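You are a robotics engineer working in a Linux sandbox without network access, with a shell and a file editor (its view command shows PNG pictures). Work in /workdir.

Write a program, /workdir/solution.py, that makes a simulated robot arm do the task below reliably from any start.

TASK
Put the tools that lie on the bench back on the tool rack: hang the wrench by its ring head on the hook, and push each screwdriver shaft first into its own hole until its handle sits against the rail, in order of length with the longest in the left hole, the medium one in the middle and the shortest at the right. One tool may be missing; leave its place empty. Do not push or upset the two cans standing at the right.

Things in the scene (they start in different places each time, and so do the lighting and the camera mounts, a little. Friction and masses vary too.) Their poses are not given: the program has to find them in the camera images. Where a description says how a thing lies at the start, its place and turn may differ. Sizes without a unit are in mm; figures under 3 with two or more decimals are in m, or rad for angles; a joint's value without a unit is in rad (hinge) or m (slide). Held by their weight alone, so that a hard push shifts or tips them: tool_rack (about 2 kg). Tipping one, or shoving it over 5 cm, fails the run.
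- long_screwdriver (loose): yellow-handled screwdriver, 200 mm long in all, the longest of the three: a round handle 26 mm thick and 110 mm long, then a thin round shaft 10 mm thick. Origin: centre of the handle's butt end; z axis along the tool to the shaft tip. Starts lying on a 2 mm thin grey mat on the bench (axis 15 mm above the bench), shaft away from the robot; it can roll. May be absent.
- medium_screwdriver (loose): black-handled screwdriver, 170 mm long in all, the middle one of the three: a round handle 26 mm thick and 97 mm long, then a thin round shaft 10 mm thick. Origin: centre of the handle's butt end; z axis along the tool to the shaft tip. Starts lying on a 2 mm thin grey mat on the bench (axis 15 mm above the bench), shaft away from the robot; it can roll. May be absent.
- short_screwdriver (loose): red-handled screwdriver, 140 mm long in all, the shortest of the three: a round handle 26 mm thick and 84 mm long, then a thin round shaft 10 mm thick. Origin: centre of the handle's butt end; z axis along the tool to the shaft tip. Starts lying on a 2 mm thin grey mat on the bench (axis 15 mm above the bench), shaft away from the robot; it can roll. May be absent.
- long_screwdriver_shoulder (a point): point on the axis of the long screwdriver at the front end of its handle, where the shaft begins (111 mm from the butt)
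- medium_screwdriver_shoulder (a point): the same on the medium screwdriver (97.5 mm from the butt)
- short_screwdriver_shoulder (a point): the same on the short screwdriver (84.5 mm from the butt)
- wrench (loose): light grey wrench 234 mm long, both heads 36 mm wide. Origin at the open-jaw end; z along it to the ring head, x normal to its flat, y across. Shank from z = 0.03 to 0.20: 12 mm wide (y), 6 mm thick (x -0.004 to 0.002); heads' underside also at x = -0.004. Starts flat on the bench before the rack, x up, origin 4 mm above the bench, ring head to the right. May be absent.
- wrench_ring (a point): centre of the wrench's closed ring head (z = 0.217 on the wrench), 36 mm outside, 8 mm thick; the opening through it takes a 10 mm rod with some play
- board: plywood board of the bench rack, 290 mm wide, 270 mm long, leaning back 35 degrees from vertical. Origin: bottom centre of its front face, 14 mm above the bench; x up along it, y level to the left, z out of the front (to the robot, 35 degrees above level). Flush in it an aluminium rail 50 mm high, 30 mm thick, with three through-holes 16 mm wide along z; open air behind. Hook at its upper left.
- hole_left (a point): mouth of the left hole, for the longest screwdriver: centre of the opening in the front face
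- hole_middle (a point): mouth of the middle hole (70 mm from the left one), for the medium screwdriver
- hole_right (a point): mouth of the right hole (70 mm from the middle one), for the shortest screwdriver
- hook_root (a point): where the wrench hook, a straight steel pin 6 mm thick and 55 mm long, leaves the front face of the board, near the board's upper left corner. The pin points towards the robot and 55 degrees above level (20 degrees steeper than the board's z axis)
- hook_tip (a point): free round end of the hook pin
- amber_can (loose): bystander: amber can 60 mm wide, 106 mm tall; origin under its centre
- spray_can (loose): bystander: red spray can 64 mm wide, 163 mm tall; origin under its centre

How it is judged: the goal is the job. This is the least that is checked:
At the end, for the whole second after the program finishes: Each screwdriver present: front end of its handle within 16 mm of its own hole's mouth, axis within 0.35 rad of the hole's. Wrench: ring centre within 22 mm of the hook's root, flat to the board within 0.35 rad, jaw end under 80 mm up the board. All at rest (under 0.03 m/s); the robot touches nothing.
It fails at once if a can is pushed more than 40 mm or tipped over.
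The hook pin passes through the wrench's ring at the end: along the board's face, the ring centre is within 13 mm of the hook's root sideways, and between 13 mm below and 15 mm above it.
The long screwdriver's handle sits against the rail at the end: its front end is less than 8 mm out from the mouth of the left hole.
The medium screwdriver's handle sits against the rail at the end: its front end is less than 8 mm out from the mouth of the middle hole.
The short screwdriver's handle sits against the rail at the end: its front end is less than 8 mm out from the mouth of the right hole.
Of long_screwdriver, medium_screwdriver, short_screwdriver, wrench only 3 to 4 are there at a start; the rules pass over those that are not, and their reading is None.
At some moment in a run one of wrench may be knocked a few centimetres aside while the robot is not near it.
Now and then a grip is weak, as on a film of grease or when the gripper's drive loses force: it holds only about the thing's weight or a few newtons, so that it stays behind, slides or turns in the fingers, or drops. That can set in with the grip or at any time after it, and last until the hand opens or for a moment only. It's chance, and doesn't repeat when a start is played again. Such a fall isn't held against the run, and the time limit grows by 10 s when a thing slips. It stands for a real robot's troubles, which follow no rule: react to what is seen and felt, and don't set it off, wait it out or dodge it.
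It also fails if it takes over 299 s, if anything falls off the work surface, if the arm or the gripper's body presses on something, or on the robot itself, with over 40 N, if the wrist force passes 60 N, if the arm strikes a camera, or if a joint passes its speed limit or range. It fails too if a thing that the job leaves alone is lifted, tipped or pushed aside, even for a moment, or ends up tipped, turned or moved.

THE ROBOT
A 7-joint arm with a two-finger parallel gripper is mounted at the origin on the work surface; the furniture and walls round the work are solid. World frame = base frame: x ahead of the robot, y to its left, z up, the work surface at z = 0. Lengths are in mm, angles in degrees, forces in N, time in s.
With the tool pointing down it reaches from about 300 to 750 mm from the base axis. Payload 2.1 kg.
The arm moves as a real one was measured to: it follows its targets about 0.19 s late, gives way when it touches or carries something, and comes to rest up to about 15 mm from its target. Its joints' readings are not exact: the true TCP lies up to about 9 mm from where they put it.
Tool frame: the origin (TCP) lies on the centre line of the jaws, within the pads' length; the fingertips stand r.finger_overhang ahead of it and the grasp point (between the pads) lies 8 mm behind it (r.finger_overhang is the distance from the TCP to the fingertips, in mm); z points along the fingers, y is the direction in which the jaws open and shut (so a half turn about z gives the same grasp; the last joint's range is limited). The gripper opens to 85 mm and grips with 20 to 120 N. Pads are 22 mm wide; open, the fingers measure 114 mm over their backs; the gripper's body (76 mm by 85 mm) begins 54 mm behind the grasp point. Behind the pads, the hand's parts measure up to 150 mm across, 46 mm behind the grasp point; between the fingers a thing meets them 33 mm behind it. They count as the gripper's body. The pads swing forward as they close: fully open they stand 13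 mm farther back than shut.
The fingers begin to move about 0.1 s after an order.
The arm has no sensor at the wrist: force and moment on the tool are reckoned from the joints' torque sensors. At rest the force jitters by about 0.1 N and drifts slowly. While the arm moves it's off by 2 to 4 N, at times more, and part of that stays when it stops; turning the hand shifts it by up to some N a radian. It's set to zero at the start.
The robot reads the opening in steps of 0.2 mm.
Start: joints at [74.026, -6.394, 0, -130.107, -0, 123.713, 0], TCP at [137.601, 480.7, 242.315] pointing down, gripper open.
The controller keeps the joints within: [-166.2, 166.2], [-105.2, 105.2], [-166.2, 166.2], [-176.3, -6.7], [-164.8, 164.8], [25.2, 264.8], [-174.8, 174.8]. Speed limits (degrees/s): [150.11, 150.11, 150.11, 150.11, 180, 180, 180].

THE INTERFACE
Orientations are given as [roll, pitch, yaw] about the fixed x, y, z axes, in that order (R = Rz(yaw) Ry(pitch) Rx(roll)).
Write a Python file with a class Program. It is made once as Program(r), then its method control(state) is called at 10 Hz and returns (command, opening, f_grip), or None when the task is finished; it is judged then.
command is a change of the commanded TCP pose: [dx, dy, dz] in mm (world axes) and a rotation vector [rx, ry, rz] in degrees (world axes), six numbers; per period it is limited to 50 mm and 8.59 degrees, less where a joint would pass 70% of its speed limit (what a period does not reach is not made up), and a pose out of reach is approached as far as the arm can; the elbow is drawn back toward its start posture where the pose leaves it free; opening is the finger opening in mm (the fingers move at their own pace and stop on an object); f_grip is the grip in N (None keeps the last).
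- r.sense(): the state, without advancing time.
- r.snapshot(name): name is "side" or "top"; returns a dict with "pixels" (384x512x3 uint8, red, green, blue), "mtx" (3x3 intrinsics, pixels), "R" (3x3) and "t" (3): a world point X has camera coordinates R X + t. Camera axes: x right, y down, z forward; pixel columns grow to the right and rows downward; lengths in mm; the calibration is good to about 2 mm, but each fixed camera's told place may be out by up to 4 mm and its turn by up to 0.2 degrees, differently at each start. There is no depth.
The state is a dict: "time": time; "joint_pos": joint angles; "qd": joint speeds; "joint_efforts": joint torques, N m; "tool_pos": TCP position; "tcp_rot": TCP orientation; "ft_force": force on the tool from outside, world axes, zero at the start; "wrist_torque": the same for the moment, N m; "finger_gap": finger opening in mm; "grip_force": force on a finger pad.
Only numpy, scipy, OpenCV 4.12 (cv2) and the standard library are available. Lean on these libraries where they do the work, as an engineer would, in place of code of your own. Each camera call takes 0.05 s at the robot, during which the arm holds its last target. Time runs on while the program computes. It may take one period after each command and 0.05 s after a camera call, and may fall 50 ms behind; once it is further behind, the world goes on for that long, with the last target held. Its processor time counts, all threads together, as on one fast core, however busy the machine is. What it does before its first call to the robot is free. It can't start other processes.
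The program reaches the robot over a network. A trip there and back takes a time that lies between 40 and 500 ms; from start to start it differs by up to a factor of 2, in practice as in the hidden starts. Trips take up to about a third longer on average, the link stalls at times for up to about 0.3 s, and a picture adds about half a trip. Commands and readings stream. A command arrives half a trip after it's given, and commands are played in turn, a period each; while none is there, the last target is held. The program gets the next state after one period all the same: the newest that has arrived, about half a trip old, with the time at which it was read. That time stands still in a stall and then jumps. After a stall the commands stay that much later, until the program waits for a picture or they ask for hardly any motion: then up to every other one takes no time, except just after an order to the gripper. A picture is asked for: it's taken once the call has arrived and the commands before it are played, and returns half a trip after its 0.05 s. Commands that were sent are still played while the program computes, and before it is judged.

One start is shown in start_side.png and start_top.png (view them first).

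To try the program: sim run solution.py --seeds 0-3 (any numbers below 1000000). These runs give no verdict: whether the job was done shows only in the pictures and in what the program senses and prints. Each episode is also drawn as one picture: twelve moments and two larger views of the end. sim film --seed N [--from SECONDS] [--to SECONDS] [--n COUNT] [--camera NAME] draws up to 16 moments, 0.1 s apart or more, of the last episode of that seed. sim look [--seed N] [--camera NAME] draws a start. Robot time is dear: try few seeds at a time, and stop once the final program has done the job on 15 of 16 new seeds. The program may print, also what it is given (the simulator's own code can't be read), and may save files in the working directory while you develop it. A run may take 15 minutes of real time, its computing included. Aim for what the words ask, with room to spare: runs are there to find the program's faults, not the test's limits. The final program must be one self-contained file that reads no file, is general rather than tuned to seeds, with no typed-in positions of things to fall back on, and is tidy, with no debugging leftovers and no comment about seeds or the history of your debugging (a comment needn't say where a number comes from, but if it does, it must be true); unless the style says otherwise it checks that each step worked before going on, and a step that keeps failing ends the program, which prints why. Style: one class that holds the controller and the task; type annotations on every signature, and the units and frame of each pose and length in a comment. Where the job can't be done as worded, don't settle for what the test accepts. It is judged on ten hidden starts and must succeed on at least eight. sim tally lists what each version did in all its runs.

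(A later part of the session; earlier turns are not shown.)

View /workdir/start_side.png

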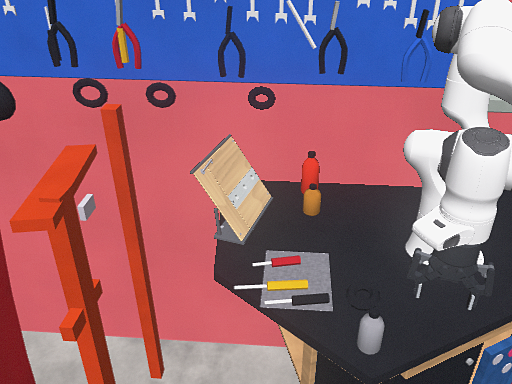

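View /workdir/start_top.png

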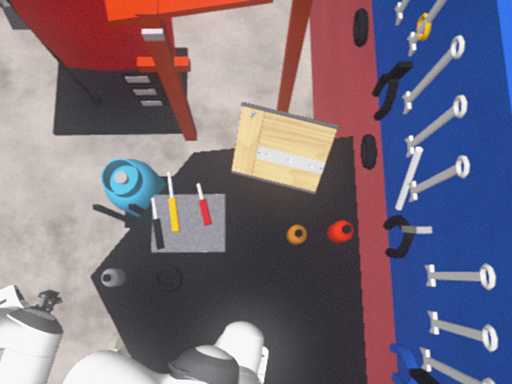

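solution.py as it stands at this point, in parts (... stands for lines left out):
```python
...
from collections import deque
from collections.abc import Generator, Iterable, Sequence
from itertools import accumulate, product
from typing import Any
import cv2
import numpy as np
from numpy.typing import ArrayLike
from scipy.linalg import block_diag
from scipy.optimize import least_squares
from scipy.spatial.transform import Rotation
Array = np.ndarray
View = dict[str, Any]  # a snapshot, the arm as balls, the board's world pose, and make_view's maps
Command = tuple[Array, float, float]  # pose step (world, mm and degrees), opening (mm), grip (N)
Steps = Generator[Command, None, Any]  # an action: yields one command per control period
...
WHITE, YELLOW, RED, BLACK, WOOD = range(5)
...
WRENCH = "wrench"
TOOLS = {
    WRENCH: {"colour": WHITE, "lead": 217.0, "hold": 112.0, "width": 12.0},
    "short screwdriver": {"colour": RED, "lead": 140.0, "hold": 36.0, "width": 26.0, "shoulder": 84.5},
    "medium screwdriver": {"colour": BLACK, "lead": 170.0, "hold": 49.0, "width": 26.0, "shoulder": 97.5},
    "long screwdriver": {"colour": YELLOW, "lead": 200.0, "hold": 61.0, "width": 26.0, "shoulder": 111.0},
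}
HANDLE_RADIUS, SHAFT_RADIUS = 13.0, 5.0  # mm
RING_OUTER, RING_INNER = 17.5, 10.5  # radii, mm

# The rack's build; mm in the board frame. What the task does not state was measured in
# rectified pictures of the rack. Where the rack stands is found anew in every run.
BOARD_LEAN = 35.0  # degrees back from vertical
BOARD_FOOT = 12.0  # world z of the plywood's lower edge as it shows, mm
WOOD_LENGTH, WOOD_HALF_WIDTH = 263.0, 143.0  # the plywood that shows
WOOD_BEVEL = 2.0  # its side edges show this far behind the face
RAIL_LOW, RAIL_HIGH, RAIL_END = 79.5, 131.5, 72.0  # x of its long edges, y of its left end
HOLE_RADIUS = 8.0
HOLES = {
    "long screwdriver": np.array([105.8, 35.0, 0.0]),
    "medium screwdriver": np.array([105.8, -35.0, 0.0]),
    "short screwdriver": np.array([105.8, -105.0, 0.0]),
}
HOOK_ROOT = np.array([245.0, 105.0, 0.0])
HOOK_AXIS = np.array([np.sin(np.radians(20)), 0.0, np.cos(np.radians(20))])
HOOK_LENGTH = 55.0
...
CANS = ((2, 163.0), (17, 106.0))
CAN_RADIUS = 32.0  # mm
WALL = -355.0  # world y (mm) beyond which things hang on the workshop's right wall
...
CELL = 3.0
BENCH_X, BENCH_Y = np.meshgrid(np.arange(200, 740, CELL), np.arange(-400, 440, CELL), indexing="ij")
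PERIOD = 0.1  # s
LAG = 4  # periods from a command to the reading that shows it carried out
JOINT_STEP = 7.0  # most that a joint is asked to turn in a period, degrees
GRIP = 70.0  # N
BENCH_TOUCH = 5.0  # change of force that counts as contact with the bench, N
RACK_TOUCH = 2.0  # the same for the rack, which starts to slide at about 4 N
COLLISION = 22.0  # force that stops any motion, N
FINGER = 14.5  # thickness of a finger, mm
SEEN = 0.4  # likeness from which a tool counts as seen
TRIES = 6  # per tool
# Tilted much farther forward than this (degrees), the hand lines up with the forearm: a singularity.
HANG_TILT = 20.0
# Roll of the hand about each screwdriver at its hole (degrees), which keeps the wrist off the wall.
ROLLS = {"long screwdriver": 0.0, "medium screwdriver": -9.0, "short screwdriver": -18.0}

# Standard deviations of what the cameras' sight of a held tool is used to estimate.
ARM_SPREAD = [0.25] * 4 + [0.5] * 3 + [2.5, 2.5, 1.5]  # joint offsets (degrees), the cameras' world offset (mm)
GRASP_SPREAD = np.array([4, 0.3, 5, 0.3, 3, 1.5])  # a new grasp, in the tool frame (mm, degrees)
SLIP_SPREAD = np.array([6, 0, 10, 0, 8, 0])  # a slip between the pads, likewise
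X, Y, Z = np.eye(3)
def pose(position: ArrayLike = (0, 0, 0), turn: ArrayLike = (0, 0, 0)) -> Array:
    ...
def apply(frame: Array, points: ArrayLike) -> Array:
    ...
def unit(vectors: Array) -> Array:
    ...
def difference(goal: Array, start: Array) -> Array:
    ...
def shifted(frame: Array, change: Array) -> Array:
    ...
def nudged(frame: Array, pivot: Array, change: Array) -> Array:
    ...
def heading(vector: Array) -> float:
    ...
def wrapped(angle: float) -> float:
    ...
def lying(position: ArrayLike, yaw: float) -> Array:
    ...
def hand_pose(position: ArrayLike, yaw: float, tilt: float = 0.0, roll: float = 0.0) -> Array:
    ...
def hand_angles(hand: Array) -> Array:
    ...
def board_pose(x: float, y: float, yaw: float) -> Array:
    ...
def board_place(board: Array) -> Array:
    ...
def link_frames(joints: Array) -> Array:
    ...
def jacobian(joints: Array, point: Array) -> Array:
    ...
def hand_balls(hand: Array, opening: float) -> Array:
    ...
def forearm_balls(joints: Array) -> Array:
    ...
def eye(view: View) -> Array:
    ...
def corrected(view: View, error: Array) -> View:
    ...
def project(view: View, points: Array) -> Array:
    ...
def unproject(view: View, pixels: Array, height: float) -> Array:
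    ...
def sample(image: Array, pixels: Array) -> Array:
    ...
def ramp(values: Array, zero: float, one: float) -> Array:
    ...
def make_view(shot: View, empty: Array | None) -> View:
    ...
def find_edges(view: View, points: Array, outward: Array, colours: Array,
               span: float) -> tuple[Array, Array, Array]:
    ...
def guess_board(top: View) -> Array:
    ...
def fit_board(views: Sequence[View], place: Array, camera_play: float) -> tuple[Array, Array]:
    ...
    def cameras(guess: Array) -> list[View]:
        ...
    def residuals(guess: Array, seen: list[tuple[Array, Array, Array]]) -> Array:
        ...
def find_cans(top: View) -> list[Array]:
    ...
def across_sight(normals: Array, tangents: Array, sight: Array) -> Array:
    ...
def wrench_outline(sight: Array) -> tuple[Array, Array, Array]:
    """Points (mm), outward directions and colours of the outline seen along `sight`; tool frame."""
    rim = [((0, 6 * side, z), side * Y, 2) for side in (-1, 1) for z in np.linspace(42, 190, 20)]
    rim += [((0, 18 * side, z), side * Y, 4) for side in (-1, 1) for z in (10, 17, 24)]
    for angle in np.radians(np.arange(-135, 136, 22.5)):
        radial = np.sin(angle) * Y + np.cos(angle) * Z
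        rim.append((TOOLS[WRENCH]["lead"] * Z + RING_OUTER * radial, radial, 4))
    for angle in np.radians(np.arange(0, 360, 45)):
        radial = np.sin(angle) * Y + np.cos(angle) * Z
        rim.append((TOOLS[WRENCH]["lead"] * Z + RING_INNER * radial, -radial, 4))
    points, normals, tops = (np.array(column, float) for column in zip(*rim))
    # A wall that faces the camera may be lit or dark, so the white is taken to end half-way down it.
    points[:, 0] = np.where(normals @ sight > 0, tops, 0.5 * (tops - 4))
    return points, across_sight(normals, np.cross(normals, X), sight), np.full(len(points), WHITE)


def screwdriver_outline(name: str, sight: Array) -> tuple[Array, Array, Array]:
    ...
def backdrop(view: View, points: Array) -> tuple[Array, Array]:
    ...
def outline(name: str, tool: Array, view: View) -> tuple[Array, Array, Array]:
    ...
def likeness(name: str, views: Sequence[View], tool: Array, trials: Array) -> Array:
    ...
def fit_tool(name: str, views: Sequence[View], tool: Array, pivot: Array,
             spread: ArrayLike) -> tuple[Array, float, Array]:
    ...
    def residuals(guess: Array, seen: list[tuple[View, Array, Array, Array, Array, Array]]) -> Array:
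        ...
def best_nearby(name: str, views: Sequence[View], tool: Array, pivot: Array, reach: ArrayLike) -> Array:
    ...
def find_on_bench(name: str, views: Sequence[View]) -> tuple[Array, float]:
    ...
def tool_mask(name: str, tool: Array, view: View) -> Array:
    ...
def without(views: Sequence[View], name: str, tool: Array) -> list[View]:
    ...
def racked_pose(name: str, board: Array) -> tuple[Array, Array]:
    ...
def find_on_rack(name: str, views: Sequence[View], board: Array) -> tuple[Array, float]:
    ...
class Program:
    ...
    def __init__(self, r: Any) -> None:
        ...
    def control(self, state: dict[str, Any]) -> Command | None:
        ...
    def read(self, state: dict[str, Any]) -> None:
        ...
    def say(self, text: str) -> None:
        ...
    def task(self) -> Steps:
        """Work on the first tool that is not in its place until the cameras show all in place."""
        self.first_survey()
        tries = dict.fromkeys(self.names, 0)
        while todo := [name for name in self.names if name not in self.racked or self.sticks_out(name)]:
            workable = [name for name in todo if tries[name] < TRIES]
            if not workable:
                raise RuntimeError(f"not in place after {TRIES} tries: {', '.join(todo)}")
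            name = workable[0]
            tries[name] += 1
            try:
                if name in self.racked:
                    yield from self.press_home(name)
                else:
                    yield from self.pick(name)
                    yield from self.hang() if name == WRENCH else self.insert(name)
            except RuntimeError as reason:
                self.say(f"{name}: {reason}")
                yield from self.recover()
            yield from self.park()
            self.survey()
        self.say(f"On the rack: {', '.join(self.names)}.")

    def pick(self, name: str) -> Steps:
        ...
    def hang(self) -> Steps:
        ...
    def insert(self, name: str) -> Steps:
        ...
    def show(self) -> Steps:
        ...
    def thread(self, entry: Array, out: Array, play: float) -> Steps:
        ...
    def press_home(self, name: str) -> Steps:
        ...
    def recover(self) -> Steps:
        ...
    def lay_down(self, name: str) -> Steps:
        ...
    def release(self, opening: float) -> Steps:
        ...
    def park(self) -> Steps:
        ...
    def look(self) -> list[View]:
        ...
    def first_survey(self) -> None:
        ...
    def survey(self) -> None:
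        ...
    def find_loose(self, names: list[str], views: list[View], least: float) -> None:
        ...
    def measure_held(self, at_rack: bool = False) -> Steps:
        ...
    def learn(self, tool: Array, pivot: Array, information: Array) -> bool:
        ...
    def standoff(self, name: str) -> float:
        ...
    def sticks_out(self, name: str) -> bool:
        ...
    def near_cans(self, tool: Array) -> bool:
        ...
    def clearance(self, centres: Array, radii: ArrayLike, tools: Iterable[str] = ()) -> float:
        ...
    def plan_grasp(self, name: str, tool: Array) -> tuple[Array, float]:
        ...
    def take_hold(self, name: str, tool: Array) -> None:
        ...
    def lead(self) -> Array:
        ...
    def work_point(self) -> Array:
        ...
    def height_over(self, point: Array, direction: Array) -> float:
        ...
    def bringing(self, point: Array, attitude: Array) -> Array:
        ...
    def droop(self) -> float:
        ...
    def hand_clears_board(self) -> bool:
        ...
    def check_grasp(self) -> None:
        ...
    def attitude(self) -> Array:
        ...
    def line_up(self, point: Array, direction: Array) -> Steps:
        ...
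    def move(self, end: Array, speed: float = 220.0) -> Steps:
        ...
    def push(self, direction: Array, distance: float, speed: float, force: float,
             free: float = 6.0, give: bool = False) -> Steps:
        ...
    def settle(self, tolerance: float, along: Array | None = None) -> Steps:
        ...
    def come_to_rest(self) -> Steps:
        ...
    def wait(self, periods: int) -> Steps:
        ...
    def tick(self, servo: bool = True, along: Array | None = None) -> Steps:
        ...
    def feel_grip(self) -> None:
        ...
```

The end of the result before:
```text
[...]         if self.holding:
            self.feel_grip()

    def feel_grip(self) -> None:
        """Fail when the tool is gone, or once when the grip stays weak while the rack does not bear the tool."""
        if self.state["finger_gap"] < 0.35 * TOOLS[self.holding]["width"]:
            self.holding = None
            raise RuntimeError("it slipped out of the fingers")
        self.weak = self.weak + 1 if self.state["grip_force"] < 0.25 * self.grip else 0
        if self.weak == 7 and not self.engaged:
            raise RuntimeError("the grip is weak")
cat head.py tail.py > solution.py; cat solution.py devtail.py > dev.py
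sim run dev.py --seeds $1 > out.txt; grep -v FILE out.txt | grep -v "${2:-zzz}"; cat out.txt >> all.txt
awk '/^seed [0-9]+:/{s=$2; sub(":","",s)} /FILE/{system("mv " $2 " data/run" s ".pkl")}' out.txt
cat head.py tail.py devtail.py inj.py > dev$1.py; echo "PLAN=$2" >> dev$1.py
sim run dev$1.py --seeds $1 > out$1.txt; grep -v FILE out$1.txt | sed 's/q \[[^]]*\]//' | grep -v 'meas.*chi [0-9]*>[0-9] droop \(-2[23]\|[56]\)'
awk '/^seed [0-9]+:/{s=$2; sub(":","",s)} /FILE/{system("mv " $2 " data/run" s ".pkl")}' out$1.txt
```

```bash
cd /workdir && cat ed.py && python3 - <<'E'
from ed import *
t.rep('''            name = workable[0]
''','''            if self.state["time"] > LAST_START:
                raise RuntimeError(f"no time is left for: {', '.join(todo)}")
            # A tool that is out of sight may show up once the others are out of the way.
            name = min(workable, key=lambda tool: tool not in self.loose | self.racked)
''')
h.rep('''TRIES = 6  # per tool
''','''TRIES = 6  # per tool
LAST_START = 285.0  # s; no try is begun later than this
''')
h.rep('''BOARD_FOOT = 12.0  # world z of the plywood's lower edge as it shows, mm''','''BOARD_FOOT = 12.0  # world z of the board frame: the plywood's lower edge as it shows, mm''')
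h.rep("A wall that faces the camera","A side wall that faces the camera")
E
cat head.py tail.py > solution.py; python3 -m pyflakes solution.py 2>&1 | head; awk 'length>120' solution.py; grep -n "workable" solution.py; sim tally | tail -20
```

```text
class F:
    def __init__(s,n): s.n=n;s.s=open(n).read()
    def rep(s,a,b):
        assert a in s.s,a
        s.s=s.s.replace(a,b);s.w()
    def sec(s,a,b,t):
        i=s.s.index(a);j=s.s.index(b,i+1) if b else len(s.s);s.s=s.s[:i]+t+s.s[j:];s.w()
    def w(s): open(s.n,'w').write(s.s)
h=F('head.py');t=F('tail.py');d=F('devtail.py')
615:            workable = [name for name in todo if tries[name] < TRIES]
616:            if not workable:
621:            name = min(workable, key=lambda tool: tool not in self.loose | self.racked)
version 1, grab.py: 2 runs, on seeds 0-1; peak wrist force 0 N, highest fall 0 mm, largest shift of a thing to be left alone 0 mm
version 2, grab.py: 14 runs, on seeds 2-15; peak wrist force 0 N, highest fall 0 mm, largest shift of a thing to be left alone 0 mm
version 3, e1.py: 1 runs, on seeds 5; peak wrist force 20 N, highest fall 0 mm, largest shift of a thing to be left alone 0 mm
version 4, dev.py: 1 runs, on seeds 5; peak wrist force 9 N, highest fall 1240 mm, largest shift of a thing to be left alone 0 mm
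version 5, e2.py: 1 runs, on seeds 5; peak wrist force 8 N, highest fall 0 mm, largest shift of a thing to be left alone 0 mm
version 6, dev.py: 2 runs, on seeds 5-6; peak wrist force 11 N, highest fall 13 mm, largest shift of a thing to be left alone 0 mm
version 7, dev.py: 4 runs, on seeds 0-3; peak wrist force 27 N, highest fall 13 mm, largest shift of a thing to be left alone 0 mm
version 8, dev.py: 2 runs, on seeds 0,2; peak wrist force 15 N, highest fall 28 mm, largest shift of a thing to be left alone 0 mm
version 9, dev.py: 4 runs, on seeds 7-10; peak wrist force 10 N, highest fall 12 mm, largest shift of a thing to be left alone 0 mm
version 10, dev11.py: 1 runs, on seeds 11; peak wrist force 8 N, highest fall 105 mm, largest shift of a thing to be left alone 0 mm
version 11, dev12.py: 1 runs, on seeds 12; peak wrist force 14 N, highest fall 119 mm, largest shift of a thing to be left alone 0 mm
The program as it stands hasn't run.
```

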